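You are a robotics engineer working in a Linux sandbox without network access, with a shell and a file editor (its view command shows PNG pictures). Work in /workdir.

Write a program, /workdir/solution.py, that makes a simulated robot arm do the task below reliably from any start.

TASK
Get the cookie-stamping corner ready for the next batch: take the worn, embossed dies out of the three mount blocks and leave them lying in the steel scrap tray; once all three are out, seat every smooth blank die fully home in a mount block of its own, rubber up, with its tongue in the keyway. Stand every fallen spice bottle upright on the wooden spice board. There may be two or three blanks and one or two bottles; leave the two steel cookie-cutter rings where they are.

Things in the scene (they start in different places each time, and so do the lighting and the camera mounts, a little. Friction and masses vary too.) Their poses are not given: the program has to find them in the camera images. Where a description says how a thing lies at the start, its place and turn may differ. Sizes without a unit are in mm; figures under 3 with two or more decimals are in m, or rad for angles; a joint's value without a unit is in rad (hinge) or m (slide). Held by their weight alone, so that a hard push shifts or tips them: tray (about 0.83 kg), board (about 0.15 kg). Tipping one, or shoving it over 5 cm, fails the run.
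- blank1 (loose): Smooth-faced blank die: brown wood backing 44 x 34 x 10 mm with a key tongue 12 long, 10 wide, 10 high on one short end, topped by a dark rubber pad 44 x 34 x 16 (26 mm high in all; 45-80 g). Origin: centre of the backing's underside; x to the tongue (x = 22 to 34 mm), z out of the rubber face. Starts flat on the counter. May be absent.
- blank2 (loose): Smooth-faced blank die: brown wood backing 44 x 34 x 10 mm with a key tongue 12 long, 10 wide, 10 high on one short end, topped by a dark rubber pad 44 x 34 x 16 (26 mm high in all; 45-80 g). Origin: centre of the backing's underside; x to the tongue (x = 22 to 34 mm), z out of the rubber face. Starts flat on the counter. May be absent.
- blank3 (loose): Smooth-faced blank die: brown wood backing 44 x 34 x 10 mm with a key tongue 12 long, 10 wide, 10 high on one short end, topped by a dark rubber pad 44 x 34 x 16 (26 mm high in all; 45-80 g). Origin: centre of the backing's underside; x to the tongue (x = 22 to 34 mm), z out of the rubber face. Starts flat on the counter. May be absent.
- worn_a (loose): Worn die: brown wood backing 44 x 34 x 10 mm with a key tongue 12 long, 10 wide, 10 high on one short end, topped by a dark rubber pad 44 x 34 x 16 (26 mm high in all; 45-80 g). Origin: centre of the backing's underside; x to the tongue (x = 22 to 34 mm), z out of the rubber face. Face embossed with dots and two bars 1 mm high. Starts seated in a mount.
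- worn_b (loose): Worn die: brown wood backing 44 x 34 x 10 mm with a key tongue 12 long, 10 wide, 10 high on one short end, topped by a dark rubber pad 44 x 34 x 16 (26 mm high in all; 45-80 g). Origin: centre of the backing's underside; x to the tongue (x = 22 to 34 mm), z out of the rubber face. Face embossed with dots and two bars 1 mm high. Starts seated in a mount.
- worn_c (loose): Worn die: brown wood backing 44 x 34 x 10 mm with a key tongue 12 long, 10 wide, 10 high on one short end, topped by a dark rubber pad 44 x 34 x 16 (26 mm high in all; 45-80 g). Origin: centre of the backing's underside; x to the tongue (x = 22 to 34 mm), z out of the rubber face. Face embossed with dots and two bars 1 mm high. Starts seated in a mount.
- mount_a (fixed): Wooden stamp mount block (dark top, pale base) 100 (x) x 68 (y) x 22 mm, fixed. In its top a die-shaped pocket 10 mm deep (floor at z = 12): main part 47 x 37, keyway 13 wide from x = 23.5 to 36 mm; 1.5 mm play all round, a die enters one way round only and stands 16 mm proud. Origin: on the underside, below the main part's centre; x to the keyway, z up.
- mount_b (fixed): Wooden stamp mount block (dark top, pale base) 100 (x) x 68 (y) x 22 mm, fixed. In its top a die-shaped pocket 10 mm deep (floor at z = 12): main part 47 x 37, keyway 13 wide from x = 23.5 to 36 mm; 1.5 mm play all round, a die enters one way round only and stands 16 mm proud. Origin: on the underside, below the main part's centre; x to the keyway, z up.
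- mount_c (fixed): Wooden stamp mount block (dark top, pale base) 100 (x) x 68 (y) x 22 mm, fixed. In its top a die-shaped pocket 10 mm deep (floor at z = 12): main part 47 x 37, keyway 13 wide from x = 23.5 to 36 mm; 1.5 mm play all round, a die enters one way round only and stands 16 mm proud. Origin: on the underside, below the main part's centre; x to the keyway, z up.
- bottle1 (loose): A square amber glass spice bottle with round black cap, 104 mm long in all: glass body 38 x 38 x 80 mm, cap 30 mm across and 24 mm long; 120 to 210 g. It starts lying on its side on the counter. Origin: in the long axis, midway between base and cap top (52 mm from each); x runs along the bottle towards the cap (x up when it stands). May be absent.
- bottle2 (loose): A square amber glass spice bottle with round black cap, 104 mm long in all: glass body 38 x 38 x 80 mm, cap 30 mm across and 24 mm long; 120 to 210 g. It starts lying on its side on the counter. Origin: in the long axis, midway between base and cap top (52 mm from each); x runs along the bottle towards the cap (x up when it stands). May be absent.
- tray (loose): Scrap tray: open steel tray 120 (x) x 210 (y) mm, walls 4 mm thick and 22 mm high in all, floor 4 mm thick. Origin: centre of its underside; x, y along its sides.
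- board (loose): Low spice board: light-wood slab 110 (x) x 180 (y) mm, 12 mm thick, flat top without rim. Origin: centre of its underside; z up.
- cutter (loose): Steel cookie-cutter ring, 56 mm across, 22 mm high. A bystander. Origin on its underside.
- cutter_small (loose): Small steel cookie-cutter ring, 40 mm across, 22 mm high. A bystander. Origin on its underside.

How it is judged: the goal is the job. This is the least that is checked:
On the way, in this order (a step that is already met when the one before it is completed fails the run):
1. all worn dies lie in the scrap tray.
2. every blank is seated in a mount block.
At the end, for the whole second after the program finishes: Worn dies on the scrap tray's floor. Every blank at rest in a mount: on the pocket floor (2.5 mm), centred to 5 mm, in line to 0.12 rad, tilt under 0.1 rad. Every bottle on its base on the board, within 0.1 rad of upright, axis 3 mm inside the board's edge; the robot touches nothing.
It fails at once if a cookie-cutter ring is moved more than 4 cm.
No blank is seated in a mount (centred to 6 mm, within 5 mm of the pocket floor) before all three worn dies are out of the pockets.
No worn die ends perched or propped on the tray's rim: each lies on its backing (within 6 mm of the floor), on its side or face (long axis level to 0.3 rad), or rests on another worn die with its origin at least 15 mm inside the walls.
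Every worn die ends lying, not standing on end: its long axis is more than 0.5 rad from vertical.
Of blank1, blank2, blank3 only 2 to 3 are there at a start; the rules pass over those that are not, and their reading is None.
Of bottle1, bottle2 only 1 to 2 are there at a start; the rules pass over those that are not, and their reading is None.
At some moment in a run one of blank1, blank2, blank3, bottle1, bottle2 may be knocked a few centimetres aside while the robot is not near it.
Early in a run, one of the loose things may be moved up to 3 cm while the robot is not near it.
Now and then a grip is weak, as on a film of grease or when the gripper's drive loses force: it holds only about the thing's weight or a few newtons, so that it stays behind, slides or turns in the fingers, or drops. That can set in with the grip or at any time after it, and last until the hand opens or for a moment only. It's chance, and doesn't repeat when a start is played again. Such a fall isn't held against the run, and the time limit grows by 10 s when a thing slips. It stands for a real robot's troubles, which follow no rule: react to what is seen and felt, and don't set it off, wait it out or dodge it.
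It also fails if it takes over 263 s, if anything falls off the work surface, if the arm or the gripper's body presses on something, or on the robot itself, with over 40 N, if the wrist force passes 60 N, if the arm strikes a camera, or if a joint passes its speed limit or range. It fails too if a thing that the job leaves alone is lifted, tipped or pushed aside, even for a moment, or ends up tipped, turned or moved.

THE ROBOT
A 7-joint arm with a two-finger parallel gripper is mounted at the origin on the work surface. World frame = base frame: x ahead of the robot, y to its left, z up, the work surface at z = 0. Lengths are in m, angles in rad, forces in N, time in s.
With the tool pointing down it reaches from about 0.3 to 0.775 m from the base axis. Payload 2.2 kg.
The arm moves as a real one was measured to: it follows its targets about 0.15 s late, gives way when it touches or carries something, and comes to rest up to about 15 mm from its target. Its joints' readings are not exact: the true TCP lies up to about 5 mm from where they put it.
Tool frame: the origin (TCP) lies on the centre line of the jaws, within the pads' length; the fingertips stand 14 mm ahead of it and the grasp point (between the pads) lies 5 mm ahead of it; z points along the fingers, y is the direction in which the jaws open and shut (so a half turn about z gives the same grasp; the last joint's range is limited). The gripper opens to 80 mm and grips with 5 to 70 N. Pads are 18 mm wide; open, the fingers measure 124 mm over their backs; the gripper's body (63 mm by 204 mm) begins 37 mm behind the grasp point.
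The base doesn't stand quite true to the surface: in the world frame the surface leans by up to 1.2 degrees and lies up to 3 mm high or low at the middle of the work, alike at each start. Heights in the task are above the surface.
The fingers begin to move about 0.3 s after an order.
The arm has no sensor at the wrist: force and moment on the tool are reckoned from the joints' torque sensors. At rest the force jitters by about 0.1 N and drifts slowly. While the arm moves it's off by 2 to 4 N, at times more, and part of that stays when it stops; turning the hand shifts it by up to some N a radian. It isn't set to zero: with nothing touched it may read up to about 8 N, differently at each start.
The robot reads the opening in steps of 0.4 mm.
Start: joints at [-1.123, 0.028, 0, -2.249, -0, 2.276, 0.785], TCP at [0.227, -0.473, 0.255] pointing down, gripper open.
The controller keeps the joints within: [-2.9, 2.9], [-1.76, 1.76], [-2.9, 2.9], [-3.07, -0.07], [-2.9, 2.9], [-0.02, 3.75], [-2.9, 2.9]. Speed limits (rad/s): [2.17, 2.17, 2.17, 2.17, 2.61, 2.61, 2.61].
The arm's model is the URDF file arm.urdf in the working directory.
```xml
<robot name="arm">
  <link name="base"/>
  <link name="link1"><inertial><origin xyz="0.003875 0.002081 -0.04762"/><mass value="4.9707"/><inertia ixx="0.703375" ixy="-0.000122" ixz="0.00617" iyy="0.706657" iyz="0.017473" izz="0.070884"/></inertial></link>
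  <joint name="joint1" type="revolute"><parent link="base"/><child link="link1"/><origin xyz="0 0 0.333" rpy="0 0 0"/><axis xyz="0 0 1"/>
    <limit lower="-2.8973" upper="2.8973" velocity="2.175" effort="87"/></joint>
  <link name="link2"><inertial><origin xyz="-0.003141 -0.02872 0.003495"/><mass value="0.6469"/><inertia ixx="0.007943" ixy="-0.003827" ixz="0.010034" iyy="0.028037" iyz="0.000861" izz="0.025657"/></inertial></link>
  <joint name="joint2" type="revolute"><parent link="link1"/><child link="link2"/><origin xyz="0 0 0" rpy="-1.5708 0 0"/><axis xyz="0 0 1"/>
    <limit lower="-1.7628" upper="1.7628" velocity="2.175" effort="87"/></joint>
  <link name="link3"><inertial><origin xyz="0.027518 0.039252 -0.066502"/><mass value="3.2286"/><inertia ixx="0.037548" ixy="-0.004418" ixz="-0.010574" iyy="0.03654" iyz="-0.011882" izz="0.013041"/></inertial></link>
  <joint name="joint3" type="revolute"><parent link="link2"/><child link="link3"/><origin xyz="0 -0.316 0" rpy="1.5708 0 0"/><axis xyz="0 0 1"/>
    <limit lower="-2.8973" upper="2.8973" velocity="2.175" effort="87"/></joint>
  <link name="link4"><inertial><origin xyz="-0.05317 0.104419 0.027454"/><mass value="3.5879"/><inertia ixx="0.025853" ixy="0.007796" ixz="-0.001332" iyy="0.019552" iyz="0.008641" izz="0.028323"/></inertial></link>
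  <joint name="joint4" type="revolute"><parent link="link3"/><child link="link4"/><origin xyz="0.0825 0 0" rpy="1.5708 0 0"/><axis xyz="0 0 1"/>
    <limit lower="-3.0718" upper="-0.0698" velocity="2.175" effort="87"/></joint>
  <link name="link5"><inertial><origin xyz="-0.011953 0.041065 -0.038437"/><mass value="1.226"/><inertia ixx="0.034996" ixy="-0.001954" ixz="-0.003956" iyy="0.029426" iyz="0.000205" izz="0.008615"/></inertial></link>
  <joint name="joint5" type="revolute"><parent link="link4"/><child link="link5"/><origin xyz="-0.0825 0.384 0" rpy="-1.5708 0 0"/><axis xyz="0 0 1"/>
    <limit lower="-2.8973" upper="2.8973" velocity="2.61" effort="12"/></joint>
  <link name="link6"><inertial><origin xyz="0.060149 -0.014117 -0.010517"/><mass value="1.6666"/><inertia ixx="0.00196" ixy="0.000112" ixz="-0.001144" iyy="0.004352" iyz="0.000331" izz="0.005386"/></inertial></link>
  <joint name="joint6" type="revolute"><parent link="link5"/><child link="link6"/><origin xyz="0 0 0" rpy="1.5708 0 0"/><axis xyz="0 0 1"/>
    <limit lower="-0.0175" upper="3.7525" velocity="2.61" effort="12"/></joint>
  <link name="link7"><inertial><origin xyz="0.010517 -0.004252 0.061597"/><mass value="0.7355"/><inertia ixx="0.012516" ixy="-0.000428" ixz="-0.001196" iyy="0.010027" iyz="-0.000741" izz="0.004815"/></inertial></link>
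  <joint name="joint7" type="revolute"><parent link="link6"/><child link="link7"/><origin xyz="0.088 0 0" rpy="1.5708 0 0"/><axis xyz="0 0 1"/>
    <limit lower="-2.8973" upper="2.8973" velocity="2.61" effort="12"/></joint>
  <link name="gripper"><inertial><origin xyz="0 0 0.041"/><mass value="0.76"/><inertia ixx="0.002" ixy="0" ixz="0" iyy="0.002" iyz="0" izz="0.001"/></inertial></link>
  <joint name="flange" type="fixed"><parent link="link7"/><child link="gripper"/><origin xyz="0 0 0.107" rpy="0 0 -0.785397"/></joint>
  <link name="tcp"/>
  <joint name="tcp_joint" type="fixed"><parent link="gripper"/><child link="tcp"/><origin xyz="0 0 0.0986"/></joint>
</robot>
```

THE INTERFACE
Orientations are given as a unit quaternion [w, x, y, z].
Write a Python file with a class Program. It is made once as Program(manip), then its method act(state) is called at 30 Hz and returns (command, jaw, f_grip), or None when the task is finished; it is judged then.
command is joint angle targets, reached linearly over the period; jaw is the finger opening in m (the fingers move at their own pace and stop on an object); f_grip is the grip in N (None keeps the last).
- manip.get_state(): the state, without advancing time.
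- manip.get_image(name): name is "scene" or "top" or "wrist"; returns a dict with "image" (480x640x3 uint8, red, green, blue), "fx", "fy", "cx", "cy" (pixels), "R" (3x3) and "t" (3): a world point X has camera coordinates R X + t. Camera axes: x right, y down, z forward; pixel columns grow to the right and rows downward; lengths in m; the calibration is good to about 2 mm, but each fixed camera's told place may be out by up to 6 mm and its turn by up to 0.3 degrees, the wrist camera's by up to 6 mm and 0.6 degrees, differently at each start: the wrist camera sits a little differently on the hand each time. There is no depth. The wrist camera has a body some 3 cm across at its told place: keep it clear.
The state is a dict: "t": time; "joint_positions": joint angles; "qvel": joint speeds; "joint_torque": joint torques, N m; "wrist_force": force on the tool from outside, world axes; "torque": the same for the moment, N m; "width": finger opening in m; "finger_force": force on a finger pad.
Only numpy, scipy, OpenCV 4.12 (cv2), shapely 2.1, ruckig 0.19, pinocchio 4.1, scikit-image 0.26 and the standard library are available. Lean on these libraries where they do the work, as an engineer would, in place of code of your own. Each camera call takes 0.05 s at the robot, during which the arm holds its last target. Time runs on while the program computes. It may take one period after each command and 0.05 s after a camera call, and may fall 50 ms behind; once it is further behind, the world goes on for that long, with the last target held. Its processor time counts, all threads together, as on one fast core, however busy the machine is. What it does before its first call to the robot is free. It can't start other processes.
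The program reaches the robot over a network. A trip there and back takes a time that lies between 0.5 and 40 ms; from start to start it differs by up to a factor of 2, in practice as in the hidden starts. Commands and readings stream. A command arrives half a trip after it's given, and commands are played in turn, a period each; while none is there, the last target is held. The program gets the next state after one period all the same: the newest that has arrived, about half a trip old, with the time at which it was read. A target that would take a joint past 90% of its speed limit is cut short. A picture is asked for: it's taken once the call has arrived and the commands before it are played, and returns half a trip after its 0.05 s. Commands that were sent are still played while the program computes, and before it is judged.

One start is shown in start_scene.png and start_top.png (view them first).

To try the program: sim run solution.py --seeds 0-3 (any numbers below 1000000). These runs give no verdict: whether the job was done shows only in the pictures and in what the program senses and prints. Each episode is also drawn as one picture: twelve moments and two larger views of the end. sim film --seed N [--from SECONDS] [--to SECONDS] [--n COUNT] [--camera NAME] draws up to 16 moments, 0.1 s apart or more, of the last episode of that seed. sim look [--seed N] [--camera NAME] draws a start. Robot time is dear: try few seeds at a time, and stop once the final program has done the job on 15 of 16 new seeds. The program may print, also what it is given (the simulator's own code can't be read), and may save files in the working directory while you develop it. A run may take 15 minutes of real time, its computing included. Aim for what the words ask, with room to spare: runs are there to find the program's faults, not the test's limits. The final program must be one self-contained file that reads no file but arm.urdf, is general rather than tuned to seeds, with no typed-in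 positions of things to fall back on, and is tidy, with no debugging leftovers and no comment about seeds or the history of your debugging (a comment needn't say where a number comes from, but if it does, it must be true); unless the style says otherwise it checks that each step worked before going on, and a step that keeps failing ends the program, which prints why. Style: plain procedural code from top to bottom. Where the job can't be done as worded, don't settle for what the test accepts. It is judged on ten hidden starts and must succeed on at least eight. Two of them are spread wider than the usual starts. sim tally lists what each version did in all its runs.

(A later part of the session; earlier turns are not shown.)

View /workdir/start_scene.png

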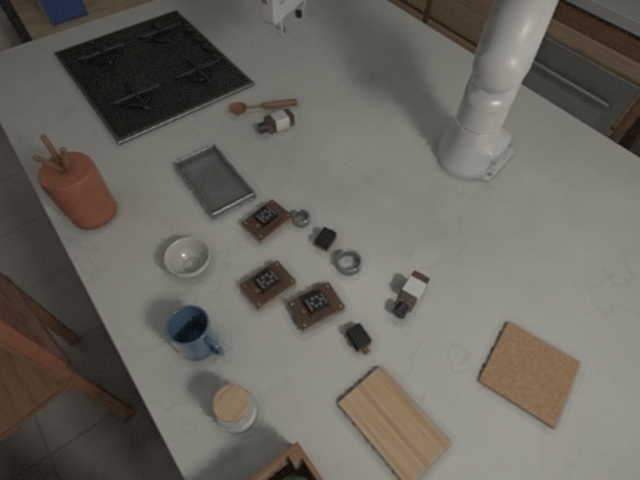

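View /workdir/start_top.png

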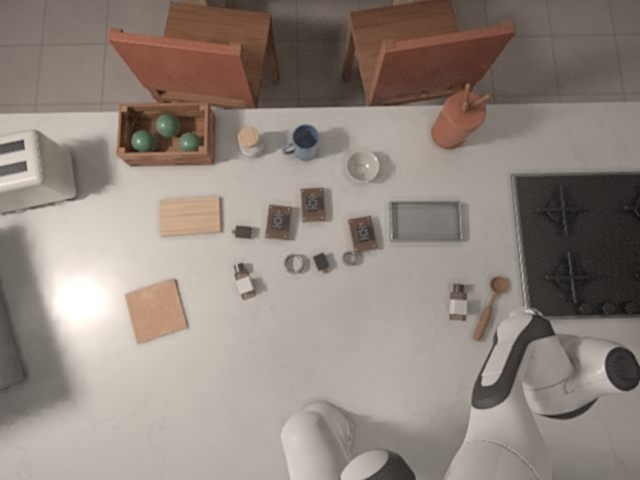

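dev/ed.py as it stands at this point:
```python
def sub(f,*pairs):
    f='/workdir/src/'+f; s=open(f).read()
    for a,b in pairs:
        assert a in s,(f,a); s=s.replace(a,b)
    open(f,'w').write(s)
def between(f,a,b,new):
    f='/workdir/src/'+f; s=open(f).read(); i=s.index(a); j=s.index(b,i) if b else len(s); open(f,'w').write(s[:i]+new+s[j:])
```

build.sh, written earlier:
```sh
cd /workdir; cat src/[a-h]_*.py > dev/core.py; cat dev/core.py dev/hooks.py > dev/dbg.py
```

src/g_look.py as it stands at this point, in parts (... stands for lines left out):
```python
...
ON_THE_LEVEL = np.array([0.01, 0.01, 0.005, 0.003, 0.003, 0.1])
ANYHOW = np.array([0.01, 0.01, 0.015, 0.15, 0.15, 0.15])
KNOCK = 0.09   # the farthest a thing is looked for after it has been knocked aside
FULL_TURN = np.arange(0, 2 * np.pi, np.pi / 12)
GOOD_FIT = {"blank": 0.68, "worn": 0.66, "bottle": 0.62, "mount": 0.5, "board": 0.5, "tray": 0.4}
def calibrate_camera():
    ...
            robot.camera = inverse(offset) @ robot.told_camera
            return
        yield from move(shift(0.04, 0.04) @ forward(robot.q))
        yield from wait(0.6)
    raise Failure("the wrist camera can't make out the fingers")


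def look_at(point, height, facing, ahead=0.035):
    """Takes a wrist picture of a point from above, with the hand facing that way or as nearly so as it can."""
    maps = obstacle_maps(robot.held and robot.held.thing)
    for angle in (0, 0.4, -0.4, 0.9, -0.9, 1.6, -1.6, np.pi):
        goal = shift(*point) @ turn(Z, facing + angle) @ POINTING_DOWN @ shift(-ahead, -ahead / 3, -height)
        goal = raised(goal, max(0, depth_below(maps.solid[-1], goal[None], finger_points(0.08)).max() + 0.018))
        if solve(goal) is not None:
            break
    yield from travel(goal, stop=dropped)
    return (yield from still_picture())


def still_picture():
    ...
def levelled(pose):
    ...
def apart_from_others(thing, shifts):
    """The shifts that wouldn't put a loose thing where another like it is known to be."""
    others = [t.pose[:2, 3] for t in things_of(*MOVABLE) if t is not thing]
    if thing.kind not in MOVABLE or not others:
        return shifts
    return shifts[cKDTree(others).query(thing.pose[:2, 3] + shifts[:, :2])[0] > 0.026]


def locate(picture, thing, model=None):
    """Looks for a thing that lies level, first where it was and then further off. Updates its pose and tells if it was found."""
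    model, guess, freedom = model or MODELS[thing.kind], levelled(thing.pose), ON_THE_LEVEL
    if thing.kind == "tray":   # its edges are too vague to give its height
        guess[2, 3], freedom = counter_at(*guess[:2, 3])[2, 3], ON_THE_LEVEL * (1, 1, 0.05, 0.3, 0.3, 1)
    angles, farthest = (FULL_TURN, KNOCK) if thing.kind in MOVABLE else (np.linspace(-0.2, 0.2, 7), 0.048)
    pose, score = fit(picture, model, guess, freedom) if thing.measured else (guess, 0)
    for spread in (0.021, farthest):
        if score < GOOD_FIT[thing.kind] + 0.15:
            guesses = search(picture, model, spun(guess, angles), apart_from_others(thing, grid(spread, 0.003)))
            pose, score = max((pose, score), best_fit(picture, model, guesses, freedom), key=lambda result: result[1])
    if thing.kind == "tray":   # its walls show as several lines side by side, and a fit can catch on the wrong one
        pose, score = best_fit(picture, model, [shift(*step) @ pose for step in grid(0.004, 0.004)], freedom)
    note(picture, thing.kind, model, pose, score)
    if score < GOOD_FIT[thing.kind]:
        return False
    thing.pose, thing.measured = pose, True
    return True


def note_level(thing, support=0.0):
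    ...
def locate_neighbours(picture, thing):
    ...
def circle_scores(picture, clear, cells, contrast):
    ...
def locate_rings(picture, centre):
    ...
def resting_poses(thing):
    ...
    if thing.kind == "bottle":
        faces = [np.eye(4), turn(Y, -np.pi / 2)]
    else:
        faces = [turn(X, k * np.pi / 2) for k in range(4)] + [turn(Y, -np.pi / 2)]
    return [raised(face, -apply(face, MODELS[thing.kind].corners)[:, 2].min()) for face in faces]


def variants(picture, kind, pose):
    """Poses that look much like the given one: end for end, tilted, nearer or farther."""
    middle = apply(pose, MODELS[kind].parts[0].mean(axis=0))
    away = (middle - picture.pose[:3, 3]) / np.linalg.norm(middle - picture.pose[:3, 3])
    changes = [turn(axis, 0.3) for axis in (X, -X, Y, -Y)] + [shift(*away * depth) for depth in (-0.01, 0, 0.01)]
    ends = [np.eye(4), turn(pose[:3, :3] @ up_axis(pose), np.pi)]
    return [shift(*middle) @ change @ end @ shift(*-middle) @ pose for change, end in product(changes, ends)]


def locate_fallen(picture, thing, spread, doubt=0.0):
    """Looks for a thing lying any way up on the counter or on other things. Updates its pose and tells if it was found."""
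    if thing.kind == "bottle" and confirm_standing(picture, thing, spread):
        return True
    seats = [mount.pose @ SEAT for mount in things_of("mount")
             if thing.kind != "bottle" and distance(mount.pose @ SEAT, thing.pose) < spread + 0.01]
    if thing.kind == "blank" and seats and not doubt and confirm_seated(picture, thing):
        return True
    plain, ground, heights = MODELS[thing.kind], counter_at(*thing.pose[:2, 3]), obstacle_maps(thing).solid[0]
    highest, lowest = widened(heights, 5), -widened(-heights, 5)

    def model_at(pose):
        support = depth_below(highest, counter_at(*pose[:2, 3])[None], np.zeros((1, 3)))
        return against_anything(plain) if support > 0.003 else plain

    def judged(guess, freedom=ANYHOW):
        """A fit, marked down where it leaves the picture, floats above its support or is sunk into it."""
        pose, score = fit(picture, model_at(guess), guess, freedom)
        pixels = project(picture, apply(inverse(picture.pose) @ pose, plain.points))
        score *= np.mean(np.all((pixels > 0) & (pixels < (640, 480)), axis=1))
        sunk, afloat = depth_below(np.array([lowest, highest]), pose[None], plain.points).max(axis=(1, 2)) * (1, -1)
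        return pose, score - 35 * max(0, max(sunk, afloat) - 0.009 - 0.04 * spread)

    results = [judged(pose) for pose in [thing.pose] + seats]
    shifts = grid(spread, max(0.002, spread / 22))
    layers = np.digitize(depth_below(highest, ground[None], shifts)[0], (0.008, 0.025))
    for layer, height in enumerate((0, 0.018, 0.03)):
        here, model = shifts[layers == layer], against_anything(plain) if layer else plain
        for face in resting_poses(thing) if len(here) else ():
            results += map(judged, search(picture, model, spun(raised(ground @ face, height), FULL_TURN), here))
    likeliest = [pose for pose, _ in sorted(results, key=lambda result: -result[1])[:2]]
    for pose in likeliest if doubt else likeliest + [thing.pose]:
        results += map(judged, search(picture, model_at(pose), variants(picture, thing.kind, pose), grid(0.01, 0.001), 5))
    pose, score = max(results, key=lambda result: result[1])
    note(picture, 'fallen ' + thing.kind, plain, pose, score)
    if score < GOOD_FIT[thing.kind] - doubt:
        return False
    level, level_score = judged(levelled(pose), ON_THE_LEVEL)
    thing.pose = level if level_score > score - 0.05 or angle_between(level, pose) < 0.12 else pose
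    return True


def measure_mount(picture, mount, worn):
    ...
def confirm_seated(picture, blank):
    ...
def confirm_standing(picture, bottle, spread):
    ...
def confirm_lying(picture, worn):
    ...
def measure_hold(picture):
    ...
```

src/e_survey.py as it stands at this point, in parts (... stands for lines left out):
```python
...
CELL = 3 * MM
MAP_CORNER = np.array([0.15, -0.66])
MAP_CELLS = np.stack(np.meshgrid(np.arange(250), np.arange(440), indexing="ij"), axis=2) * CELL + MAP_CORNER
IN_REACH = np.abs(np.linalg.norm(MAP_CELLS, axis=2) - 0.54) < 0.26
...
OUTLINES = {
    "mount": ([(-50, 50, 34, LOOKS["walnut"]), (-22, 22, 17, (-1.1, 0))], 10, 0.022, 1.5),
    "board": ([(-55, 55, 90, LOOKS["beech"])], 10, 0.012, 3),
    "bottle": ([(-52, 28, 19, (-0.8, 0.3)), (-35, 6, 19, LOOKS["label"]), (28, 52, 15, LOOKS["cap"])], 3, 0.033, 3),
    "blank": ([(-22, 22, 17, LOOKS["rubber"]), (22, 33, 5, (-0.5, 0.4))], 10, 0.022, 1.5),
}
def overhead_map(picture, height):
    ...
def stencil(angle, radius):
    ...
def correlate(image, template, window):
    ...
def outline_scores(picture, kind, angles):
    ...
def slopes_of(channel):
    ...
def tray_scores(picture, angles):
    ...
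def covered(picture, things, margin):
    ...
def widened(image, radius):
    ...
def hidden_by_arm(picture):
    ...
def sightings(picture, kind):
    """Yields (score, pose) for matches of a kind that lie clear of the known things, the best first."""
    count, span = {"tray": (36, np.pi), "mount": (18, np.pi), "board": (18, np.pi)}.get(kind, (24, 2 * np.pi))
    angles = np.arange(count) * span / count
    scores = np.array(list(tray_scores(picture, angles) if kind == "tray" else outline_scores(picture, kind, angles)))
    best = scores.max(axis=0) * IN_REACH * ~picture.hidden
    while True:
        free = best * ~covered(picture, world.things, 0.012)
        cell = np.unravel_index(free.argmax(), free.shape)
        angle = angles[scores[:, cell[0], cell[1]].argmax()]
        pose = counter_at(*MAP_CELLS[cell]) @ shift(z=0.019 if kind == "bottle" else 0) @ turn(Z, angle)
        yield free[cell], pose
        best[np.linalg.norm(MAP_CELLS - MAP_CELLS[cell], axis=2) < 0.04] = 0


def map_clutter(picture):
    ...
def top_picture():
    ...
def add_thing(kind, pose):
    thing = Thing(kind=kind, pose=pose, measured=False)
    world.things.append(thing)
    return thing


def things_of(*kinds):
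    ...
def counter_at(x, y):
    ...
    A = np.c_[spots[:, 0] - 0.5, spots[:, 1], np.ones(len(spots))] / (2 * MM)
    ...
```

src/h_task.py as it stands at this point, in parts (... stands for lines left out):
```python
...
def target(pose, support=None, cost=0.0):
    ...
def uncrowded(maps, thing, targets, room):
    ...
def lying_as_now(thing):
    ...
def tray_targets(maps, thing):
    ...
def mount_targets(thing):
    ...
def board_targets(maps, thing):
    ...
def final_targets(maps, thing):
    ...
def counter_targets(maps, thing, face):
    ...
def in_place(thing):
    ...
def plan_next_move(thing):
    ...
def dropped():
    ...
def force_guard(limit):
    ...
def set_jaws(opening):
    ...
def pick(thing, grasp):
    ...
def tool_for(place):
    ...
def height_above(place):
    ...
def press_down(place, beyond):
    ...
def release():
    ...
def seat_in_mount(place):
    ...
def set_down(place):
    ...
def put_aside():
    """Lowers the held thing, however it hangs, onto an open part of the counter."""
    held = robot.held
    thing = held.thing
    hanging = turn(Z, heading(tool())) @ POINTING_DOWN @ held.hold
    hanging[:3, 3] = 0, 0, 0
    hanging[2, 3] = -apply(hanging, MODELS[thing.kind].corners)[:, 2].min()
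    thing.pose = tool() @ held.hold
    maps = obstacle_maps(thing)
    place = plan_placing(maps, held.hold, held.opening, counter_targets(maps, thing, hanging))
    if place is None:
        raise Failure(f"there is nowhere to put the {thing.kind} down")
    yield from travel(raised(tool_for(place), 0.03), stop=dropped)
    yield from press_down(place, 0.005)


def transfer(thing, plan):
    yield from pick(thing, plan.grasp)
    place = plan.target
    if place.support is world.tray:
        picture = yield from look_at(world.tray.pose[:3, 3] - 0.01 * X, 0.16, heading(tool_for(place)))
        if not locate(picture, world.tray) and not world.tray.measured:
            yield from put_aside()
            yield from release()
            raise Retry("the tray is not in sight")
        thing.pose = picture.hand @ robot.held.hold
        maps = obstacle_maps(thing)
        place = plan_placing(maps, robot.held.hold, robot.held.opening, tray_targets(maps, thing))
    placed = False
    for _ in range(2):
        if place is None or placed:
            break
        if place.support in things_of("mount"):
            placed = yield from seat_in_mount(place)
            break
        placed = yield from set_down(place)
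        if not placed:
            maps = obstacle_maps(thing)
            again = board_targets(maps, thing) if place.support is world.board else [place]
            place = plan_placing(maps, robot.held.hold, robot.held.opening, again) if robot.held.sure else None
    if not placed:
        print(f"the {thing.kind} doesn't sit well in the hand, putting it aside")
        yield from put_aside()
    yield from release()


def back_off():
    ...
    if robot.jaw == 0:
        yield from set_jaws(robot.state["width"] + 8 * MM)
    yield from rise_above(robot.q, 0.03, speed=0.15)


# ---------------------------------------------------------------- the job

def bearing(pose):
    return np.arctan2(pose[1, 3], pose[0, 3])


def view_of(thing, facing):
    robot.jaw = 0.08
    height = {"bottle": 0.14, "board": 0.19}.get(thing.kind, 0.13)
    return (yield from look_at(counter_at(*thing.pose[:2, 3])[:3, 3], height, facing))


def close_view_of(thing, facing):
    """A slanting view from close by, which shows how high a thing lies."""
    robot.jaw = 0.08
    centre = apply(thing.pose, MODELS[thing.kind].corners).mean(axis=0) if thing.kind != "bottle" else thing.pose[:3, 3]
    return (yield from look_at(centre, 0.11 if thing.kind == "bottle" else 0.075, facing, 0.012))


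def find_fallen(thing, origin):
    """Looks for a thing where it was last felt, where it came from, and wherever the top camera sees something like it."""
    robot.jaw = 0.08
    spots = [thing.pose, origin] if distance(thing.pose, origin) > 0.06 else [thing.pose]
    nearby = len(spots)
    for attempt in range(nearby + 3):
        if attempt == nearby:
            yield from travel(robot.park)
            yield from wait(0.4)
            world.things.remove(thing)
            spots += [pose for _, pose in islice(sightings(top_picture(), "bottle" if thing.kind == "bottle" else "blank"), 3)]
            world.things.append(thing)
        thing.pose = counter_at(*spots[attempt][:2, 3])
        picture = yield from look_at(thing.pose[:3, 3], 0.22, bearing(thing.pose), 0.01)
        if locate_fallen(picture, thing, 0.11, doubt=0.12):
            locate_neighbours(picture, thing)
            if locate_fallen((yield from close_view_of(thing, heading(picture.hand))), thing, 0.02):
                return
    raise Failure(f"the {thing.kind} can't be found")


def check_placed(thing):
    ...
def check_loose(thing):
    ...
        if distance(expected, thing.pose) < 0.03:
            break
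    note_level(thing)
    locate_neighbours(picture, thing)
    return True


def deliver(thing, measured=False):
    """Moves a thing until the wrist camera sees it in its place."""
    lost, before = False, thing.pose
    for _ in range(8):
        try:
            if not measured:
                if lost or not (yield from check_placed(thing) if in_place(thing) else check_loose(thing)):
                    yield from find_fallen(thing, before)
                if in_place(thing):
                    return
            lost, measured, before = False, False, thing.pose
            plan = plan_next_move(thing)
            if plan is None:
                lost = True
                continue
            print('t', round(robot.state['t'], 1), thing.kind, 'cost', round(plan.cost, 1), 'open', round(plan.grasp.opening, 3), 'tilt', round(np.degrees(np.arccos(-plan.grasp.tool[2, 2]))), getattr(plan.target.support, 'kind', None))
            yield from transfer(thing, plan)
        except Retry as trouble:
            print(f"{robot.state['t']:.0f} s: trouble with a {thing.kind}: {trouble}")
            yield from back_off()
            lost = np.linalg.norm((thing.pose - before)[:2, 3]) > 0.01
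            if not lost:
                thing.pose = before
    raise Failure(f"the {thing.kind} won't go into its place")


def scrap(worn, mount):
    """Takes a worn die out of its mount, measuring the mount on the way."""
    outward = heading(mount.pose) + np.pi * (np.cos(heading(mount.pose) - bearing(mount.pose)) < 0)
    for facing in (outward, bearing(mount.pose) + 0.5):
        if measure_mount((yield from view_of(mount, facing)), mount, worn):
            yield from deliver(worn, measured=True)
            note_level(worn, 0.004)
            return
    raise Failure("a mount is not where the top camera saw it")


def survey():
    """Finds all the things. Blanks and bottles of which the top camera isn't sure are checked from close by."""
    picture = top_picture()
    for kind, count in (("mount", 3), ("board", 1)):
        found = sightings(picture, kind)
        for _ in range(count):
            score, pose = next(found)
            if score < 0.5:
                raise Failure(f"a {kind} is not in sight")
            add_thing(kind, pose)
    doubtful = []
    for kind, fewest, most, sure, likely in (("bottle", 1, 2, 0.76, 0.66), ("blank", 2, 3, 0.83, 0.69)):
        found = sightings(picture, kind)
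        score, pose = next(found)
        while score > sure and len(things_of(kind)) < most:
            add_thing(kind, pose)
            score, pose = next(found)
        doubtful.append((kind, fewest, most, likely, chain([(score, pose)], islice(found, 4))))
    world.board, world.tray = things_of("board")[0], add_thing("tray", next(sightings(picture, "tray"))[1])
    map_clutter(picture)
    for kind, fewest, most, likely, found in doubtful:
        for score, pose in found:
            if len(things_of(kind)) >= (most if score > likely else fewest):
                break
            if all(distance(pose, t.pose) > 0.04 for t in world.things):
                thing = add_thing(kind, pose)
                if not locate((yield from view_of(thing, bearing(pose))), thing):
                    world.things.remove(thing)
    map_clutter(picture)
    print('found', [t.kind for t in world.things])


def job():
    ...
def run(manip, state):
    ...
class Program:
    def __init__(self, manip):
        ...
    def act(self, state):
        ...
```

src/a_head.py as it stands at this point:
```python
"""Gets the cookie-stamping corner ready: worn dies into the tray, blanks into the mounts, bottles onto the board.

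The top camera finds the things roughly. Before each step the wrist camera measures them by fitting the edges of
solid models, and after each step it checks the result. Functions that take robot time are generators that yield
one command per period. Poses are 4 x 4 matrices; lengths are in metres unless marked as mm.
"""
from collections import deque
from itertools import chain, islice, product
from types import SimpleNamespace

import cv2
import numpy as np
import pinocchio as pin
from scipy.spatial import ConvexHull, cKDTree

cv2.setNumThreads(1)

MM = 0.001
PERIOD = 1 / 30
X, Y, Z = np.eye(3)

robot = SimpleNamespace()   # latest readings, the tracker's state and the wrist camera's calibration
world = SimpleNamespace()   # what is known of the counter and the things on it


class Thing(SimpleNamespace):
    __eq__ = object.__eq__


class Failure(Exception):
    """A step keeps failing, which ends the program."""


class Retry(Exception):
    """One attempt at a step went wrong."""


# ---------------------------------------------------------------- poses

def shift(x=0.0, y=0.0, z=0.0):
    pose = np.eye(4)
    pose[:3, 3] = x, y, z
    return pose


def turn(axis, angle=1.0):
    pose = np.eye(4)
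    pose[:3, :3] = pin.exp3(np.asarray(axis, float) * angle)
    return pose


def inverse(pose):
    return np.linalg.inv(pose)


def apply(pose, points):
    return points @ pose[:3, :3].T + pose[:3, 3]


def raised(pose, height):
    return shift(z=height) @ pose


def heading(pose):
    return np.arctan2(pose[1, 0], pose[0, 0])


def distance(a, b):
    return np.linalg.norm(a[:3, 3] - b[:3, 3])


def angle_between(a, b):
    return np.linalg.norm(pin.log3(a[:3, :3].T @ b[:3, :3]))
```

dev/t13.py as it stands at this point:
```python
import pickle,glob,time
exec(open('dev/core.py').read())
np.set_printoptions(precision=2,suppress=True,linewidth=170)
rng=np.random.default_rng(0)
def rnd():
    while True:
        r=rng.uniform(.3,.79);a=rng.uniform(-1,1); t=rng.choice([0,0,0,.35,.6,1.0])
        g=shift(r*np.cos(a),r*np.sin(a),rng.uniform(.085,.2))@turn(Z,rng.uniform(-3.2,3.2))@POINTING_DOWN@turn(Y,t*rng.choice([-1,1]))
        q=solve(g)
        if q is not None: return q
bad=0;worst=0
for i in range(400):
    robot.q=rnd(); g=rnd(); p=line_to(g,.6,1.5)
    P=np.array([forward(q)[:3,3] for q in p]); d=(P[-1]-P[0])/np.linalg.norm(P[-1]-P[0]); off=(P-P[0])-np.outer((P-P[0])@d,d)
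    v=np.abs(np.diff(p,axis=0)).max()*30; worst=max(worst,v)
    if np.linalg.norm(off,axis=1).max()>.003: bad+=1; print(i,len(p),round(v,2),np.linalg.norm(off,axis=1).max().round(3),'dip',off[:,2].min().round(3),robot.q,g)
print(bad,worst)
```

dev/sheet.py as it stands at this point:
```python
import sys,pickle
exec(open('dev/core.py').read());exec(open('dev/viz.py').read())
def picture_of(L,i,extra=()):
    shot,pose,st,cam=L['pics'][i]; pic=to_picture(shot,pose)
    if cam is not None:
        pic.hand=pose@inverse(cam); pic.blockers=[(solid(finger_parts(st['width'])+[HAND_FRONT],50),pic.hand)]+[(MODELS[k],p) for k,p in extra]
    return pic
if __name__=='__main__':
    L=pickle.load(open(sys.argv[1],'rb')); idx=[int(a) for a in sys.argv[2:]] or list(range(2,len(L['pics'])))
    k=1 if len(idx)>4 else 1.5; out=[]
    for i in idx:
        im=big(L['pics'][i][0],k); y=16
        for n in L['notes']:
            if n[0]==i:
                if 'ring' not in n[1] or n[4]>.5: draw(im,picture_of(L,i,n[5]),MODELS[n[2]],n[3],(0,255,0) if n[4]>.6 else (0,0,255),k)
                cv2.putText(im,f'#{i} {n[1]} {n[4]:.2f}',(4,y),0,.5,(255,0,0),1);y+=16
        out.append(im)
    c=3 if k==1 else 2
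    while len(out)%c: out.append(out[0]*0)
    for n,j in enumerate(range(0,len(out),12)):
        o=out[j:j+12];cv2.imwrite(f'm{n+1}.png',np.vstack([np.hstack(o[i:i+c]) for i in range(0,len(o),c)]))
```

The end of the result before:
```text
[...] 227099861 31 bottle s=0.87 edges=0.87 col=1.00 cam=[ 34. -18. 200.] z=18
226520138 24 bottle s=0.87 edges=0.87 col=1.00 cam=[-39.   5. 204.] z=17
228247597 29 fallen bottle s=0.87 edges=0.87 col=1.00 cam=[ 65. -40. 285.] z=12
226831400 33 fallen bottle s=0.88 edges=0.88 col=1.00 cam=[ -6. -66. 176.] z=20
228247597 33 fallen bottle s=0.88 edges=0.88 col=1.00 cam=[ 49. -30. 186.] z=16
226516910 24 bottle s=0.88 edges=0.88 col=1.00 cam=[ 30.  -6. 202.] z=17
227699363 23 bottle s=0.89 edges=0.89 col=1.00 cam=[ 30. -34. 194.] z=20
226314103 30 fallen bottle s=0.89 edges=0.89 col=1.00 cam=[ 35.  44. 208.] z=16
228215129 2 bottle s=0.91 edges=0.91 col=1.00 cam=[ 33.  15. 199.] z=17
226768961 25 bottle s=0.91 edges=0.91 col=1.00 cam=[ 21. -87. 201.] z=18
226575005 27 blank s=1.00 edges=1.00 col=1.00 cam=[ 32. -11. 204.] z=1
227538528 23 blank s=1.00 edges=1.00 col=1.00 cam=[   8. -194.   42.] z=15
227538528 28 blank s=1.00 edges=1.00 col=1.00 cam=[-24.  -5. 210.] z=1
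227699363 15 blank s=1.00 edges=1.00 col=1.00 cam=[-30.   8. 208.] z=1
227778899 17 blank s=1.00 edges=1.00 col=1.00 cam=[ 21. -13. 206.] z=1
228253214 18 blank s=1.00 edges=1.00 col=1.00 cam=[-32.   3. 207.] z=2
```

```bash
cd /workdir/dev; export OMP_NUM_THREADS=1; python - <<'EOF'
from ed import *
sub('g_look.py',
('''            pose, score = max((pose, score), best_fit(picture, model, guesses, freedom), key=lambda result: result[1])
''','''            guesses = [fit(picture, model, rough, freedom)[0] for rough in guesses]
            pose, score = best_fit(picture, model, guesses + [pose], freedom)
'''),
('''def variants(''','''def middle_of(kind, pose):
    return apply(pose, MODELS[kind].parts[0].mean(axis=0))


def variants('''),
("    middle = apply(pose, MODELS[kind].parts[0].mean(axis=0))\n","    middle = middle_of(kind, pose)\n"),
('''    highest, lowest = widened(heights, 5), -widened(-heights, 5)
''','''    highest, lowest = widened(heights, 5), -widened(-heights, 5)
    taken = [middle_of(t.kind, t.pose) for t in things_of(*MOVABLE) if t is not thing]
'''),
('''        """A fit, marked down where it leaves the picture, floats above its support or is sunk into it."""
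        pose, score = fit(picture, model_at(guess), guess, freedom)
''','''        """A fit, marked down if it is of another thing, leaves the picture, floats above its support or is sunk into it."""
        pose, score = fit(picture, model_at(guess), guess, freedom)
        score *= all(np.linalg.norm(middle_of(thing.kind, pose) - middle) > 0.021 for middle in taken)
'''),
('''        here, model = shifts[layers == layer], against_anything(plain) if layer else plain
''','''        here = shifts[layers == layer] if layer == 2 else apart_from_others(thing, shifts[layers == layer])
        model = against_anything(plain) if layer else plain
'''),
("    if thing.kind not in MOVABLE or not others:","    if thing.kind not in MOVABLE or not others or not len(shifts):"))
sub('e_survey.py',
('''        free = best * ~covered(picture, world.things, 0.012)
''','''        taken = covered(picture, world.things, 0)
        free = best * ~covered(picture, world.things, 0.012)
'''),
('''        yield free[cell], pose
        best[np.linalg.norm(MAP_CELLS - MAP_CELLS[cell], axis=2) < 0.04] = 0
''','''        clear = taken[covered(picture, [Thing(kind=kind, pose=pose)], 0)].mean() < 0.15
        if clear or free[cell] <= 0:
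            yield free[cell], pose
        best[np.linalg.norm(MAP_CELLS - MAP_CELLS[cell], axis=2) < (0.04 if clear else 0.01)] = 0
'''),
("Thing(kind=kind, pose=pose, measured=False)","Thing(kind=kind, pose=pose, measured=False, done=False)"))
sub('h_task.py',
('''    return (yield from look_at(counter_at(*thing.pose[:2, 3])[:3, 3], height, facing))
''','''    ahead = 0.06 if thing.kind == "blank" else 0.035   # right above a blank its sides, which glint at a slant, don't show
    return (yield from look_at(counter_at(*thing.pose[:2, 3])[:3, 3], height, facing, ahead))
'''),
('''    centre = apply(thing.pose, MODELS[thing.kind].corners).mean(axis=0) if thing.kind != "bottle" else thing.pose[:3, 3]
    return (yield from look_at(centre, 0.11 if thing.kind == "bottle" else 0.075, facing, 0.012))
''','''    centre, height = (thing.pose[:3, 3], 0.11) if thing.kind == "bottle" else (middle_of(thing.kind, thing.pose), 0.075)
    return (yield from look_at(centre, height, facing, 0.012))
'''),
('''thing, 0.02):
                return
    raise Failure(f"the {thing.kind} can't be found")
''','''thing, 0.02):
                thing.measured = True
                return True
    return False
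'''),
('''    """Looks for a thing where it was last felt, where it came from, and wherever the top camera sees something like it."""''',
'''    """Tells if a thing is where it was last felt, where it came from, or where the top camera sees something like it."""'''))
sub('g_look.py',("def look_at(point, height, facing, ahead=0.035):","def look_at(point, height, facing, ahead):"))
sub('h_task.py',("0.16, heading(tool_for(place)))","0.16, heading(tool_for(place)), 0.035)"))
between('h_task.py','def deliver(','def scrap(','''def doubt_neighbours(thing, *poses):
    """Has the things looked at again that a falling thing may have struck."""
    for other in things_of(*MOVABLE):
        if other is not thing and any(distance(other.pose, pose) < 0.13 for pose in poses):
            other.done = False


def deliver(thing, just_measured=False):
    """Moves a thing until the wrist camera sees it in its place."""
    lost, before = False, thing.pose
    for _ in range(8):
        try:
            if not just_measured:
                expected = thing.pose
                if lost or not (yield from check_placed(thing) if in_place(thing) else check_loose(thing)):
                    if not (yield from find_fallen(thing, before)):
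                        if thing.measured:
                            raise Failure(f"a {NAMES[thing.kind]} can't be found")
                        print(f"what the top camera took for a {NAMES[thing.kind]} is none")
                        world.things.remove(thing)
                        return
                    if lost or not in_place(thing):
                        doubt_neighbours(thing, expected, thing.pose)
                if in_place(thing):
                    thing.done = True
                    return
            lost, just_measured, before = False, False, thing.pose
            plan = plan_next_move(thing)
            if plan is None:
                lost = True
                continue
            print('t', round(robot.state['t'], 1), thing.kind, 'cost', round(plan.cost, 1), 'open', round(plan.grasp.opening, 3), 'tilt', round(np.degrees(np.arccos(-plan.grasp.tool[2, 2]))), getattr(plan.target.support, 'kind', None))
            yield from transfer(thing, plan)
        except Retry as trouble:
            print(f"{robot.state['t']:.0f} s: trouble with a {NAMES[thing.kind]}: {trouble}")
            yield from back_off()
            lost = np.linalg.norm((thing.pose - before)[:2, 3]) > 0.01
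            if not lost:
                thing.pose = before
    raise Failure(f"a {NAMES[thing.kind]} won't go into its place")


def deliver_all(*kinds):
    """Delivers things until all of these kinds have been seen in their places, the earlier kinds first."""
    while waiting := [thing for kind in kinds for thing in things_of(kind) if not thing.done]:
        yield from deliver(waiting[0])


''')
between('h_task.py','def survey(','def run(','''def check_sightings(picture):
    """Looks from close by at what may be more blanks and bottles in a top picture, and adds those that are."""
    for kind, (fewest, most) in COUNTS.items():
        for score, pose in islice(sightings(picture, kind), 5) if len(things_of(kind)) < most else ():
            if len(things_of(kind)) >= (most if score > LIKELY[kind] else fewest):
                break
            thing = add_thing(kind, pose)
            if not locate((yield from view_of(thing, bearing(pose))), thing):
                world.things.remove(thing)


def survey():
    picture = top_picture()
    for kind, count in (("mount", 3), ("board", 1)):
        for score, pose in islice(sightings(picture, kind), count):
            if score < 0.5:
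                raise Failure(f"a {kind} is not in sight")
            add_thing(kind, pose)
    for kind, (_, most) in COUNTS.items():
        for score, pose in islice(sightings(picture, kind), most):
            if score > SURE[kind]:
                add_thing(kind, pose)
    world.board, world.tray = things_of("board")[0], add_thing("tray", next(sightings(picture, "tray"))[1])
    map_clutter(picture)
    yield from check_sightings(picture)
    map_clutter(picture)
    print('found', [t.kind for t in world.things])


def job():
    yield from calibrate_camera()
    robot.jaw = 0.08
    yield from survey()

    mounts = sorted(things_of("mount"), key=lambda mount: distance(mount.pose, tool()))
    for worn, mount in [(add_thing("worn", mount.pose @ SEAT), mount) for mount in mounts]:
        yield from scrap(worn, mount)
    yield from deliver_all("worn", "blank")

    board = world.board
    if not locate((yield from view_of(board, bearing(board.pose) / 2)), board):
        raise Failure("the board is not where the top camera saw it")
    note_level(board)
    yield from deliver_all("worn", "blank", "bottle")

    # The arm hid part of the counter at the start, so it goes to the other side for a second look.
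    if any(len(things_of(kind)) < most for kind, (_, most) in COUNTS.items()):
        yield from travel(turn(Z, -2 * bearing(robot.park)) @ robot.park)
        yield from wait(0.3)
        yield from check_sightings(top_picture())
        yield from deliver_all("worn", "blank", "bottle")
    for kind, (fewest, _) in COUNTS.items():
        if len(things_of(kind)) < fewest:
            raise Failure(f"a {NAMES[kind]} is missing")
    yield from wait(0.3)


''')
sub('h_task.py',("deliver(worn, measured=True)","deliver(worn, just_measured=True)"),
('''def bearing(pose):''','''NAMES = {"worn": "worn die", "blank": "blank", "bottle": "bottle"}
COUNTS = {"bottle": (1, 2), "blank": (2, 3)}   # the fewest and the most there can be
SURE = {"bottle": 0.76, "blank": 0.83}         # top camera scores that need no closer look
LIKELY = {"bottle": 0.66, "blank": 0.69}       # top camera scores that are worth one


def bearing(pose):'''),
('''f"the {thing.kind} doesn't sit well''','''f"the {NAMES[thing.kind]} doesn't sit well'''),
('''to put the {thing.kind} down''','''to put the {NAMES[thing.kind]} down'''))
sub('a_head.py',("chain, islice","islice"))
EOF
cd ..; sh dev/build.sh; ls pics | grep look | head -80 | tr '\n' ' '; cat dev/t3.py | head -40
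```

```text
look_1.png look_10.png look_11.png look_12.png look_13.png look_14.png look_15.png look_16.png look_17.png look_18.png look_19.png look_2.png look_20.png look_21.png look_22.png look_23.png look_24.png look_25.png look_26.png look_27.png look_28.png look_29.png look_3.png look_30.png look_31.png look_32.png look_33.png look_34.png look_35.png look_36.png look_37.png look_38.png look_39.png look_4.png look_40.png look_41.png look_42.png look_5.png look_6.png look_7.png look_8.png look_9.png import pickle,time,sys
for f in 'src/a_head src/b_arm src/c_models src/d_fit src/e_survey dev/viz'.split(): exec(open(f+'.py').read())
log,P=pickle.load(open('data/explore.pkl','rb'))
def job(i):
    global DEBUG; DEBUG=[]; world.things=[];world.levels=[];robot.state=log[0][0]
    shot=dict(P[0][1]);shot['image']=cv2.imread(f'pics/look_{i}.png')[:,:,::-1].copy(); pic=to_picture(shot,told_pose(shot)); t=time.process_time()
    for k,n,l in [('mount',3,.3),('board',1,.3),('tray',1,.1),('bottle',2,.76),('blank',3,.76)]: detect(pic,k,n,l)
    map_clutter(pic);t=time.process_time()-t
    px=project(pic,apply(inverse(pic.pose),np.dstack([MAP_CELLS,MAP_CELLS[...,0]*0]))).astype(np.float32)
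    im=cv2.remap(shot['image'][:,:,::-1].copy(),px,None,1)
    im[world.low_clutter]=(0,255,255);im[world.tall_clutter]=(255,0,255);im[hidden_by_arm(pic)]//=2
    for th in world.things:
        u=(apply(th.pose,MODELS[th.kind].corners)[:,:2]-MAP_CORNER)/CELL; cv2.polylines(im,[cv2.convexHull(u[:,::-1].round().astype(np.int32).copy())],True,{'m':(0,255,0),'b':(0,0,255),'t':(255,0,0)}[th.kind[0]])
    return im[::-1,::-1],f'{i} {t:.1f} '+' '.join(f'{k[:3]}{v}' for k,v in DEBUG)
from multiprocessing import Pool
R=Pool(4).map(job,range(11,43))
for r in R: print(r[1])
cv2.imwrite('m3.png',np.vstack([np.hstack([r[0] for r in R[i:i+4]]) for i in range(0,32,4)]))
```

```bash
cd /workdir; export OMP_NUM_THREADS=1; cat > dev/t16.py <<'EOF'
import pickle,time,sys
exec(open('dev/core.py').read());exec(open('dev/viz.py').read())
L=pickle.load(open('data/run_228215129.pkl','rb'))
def one(i):
    world.things=[];world.levels=[];robot.state=L['pics'][1][2]
    shot=dict(L['pics'][1][0])
    if i: shot['image']=cv2.imread(f'pics/look_{i}.png')[:,:,::-1].copy()
    class M:
        def get_image(s,n): return shot
    robot.manip=M(); out=[]; t=time.process_time()
    def cs(picture):
        for kind,(f,m) in COUNTS.items():
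            if len(things_of(kind))<m: out.extend((kind,s,p) for s,p in islice(sightings(picture,kind),3) if s>.6)
        yield from ()
    globals()['check_sightings']=cs; globals()['print']=lambda *a:None
    list(survey()); t=time.process_time()-t
    pic=top_picture()
    px=project(pic,apply(inverse(pic.pose),np.dstack([MAP_CELLS,MAP_CELLS[...,0]*0]))).astype(np.float32)
    im=cv2.remap(shot['image'][:,:,::-1].copy(),px,None,1)
    for k,p,c in [(th.kind,th.pose,(0,255,0)) for th in world.things]+[(k,p,(0,0,255) if s>LIKELY[k] else (255,0,0)) for k,s,p in out]:
        u=(apply(p,MODELS[k].corners)[:,:2]-MAP_CORNER)/CELL; cv2.polylines(im,[cv2.convexHull(u[:,::-1].round().astype(np.int32).copy())],True,c)
    im=im[::-1,::-1].copy(); cv2.putText(im,str(i),(5,240),0,.6,(0,0,0),2)
    return im,f'{i} {t:.1f}s bottles {len(things_of("bottle"))} blanks {len(things_of("blank"))} '+' '.join(f'{k}{s:.2f}' for k,s,p in out)
from multiprocessing import Pool
R=Pool(4).map(one,range(11,43))
for r in R: print(r[1])
cv2.imwrite('m3.png',np.vstack([np.hstack([r[0] for r in R[i:i+4]]) for i in range(0,32,4)]))
EOF
python dev/t16.py
```

View /workdir/m3.png

```text
11 4.0s bottles 1 blanks 3 
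12 4.0s bottles 1 blanks 3 
13 3.8s bottles 2 blanks 2 blank0.69 blank0.69 blank0.63
14 4.1s bottles 0 blanks 3 bottle0.73
15 4.0s bottles 1 blanks 3 
16 4.5s bottles 0 blanks 2 bottle0.75 blank0.78 blank0.67 blank0.63
17 4.1s bottles 1 blanks 3 
18 4.6s bottles 1 blanks 2 blank0.69
19 4.5s bottles 1 blanks 2 blank0.70 blank0.62
20 3.7s bottles 2 blanks 2 blank0.68 blank0.62 blank0.61
21 3.7s bottles 2 blanks 2 blank0.69 blank0.63 blank0.61
22 3.7s bottles 2 blanks 2 
23 3.9s bottles 1 blanks 3 bottle0.60
24 3.9s bottles 1 blanks 3 bottle0.62
25 4.6s bottles 1 blanks 2 blank0.67
26 4.5s bottles 1 blanks 2 bottle0.72 bottle0.69 blank0.71 blank0.68 blank0.61
27 3.7s bottles 2 blanks 2 blank0.66
28 3.7s bottles 2 blanks 2 blank0.72 blank0.66
29 4.4s bottles 1 blanks 2 blank0.62 blank0.62
30 4.4s bottles 1 blanks 2 blank0.77 blank0.61 blank0.60
31 3.7s bottles 2 blanks 2 blank0.70 blank0.67
32 3.1s bottles 2 blanks 3 
33 3.9s bottles 1 blanks 3 
34 4.5s bottles 1 blanks 2 blank0.71
35 3.6s bottles 2 blanks 1 blank0.82
36 4.5s bottles 1 blanks 2 bottle0.76 blank0.82 blank0.71 blank0.63
37 3.7s bottles 2 blanks 2 blank0.68 blank0.64
38 3.7s bottles 2 blanks 2 blank0.75 blank0.64 blank0.63
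39 3.9s bottles 1 blanks 3 bottle0.60
40 4.5s bottles 1 blanks 2 blank0.65 blank0.60
41 4.6s bottles 1 blanks 2 blank0.65
42 4.5s bottles 1 blanks 1 blank0.77
```

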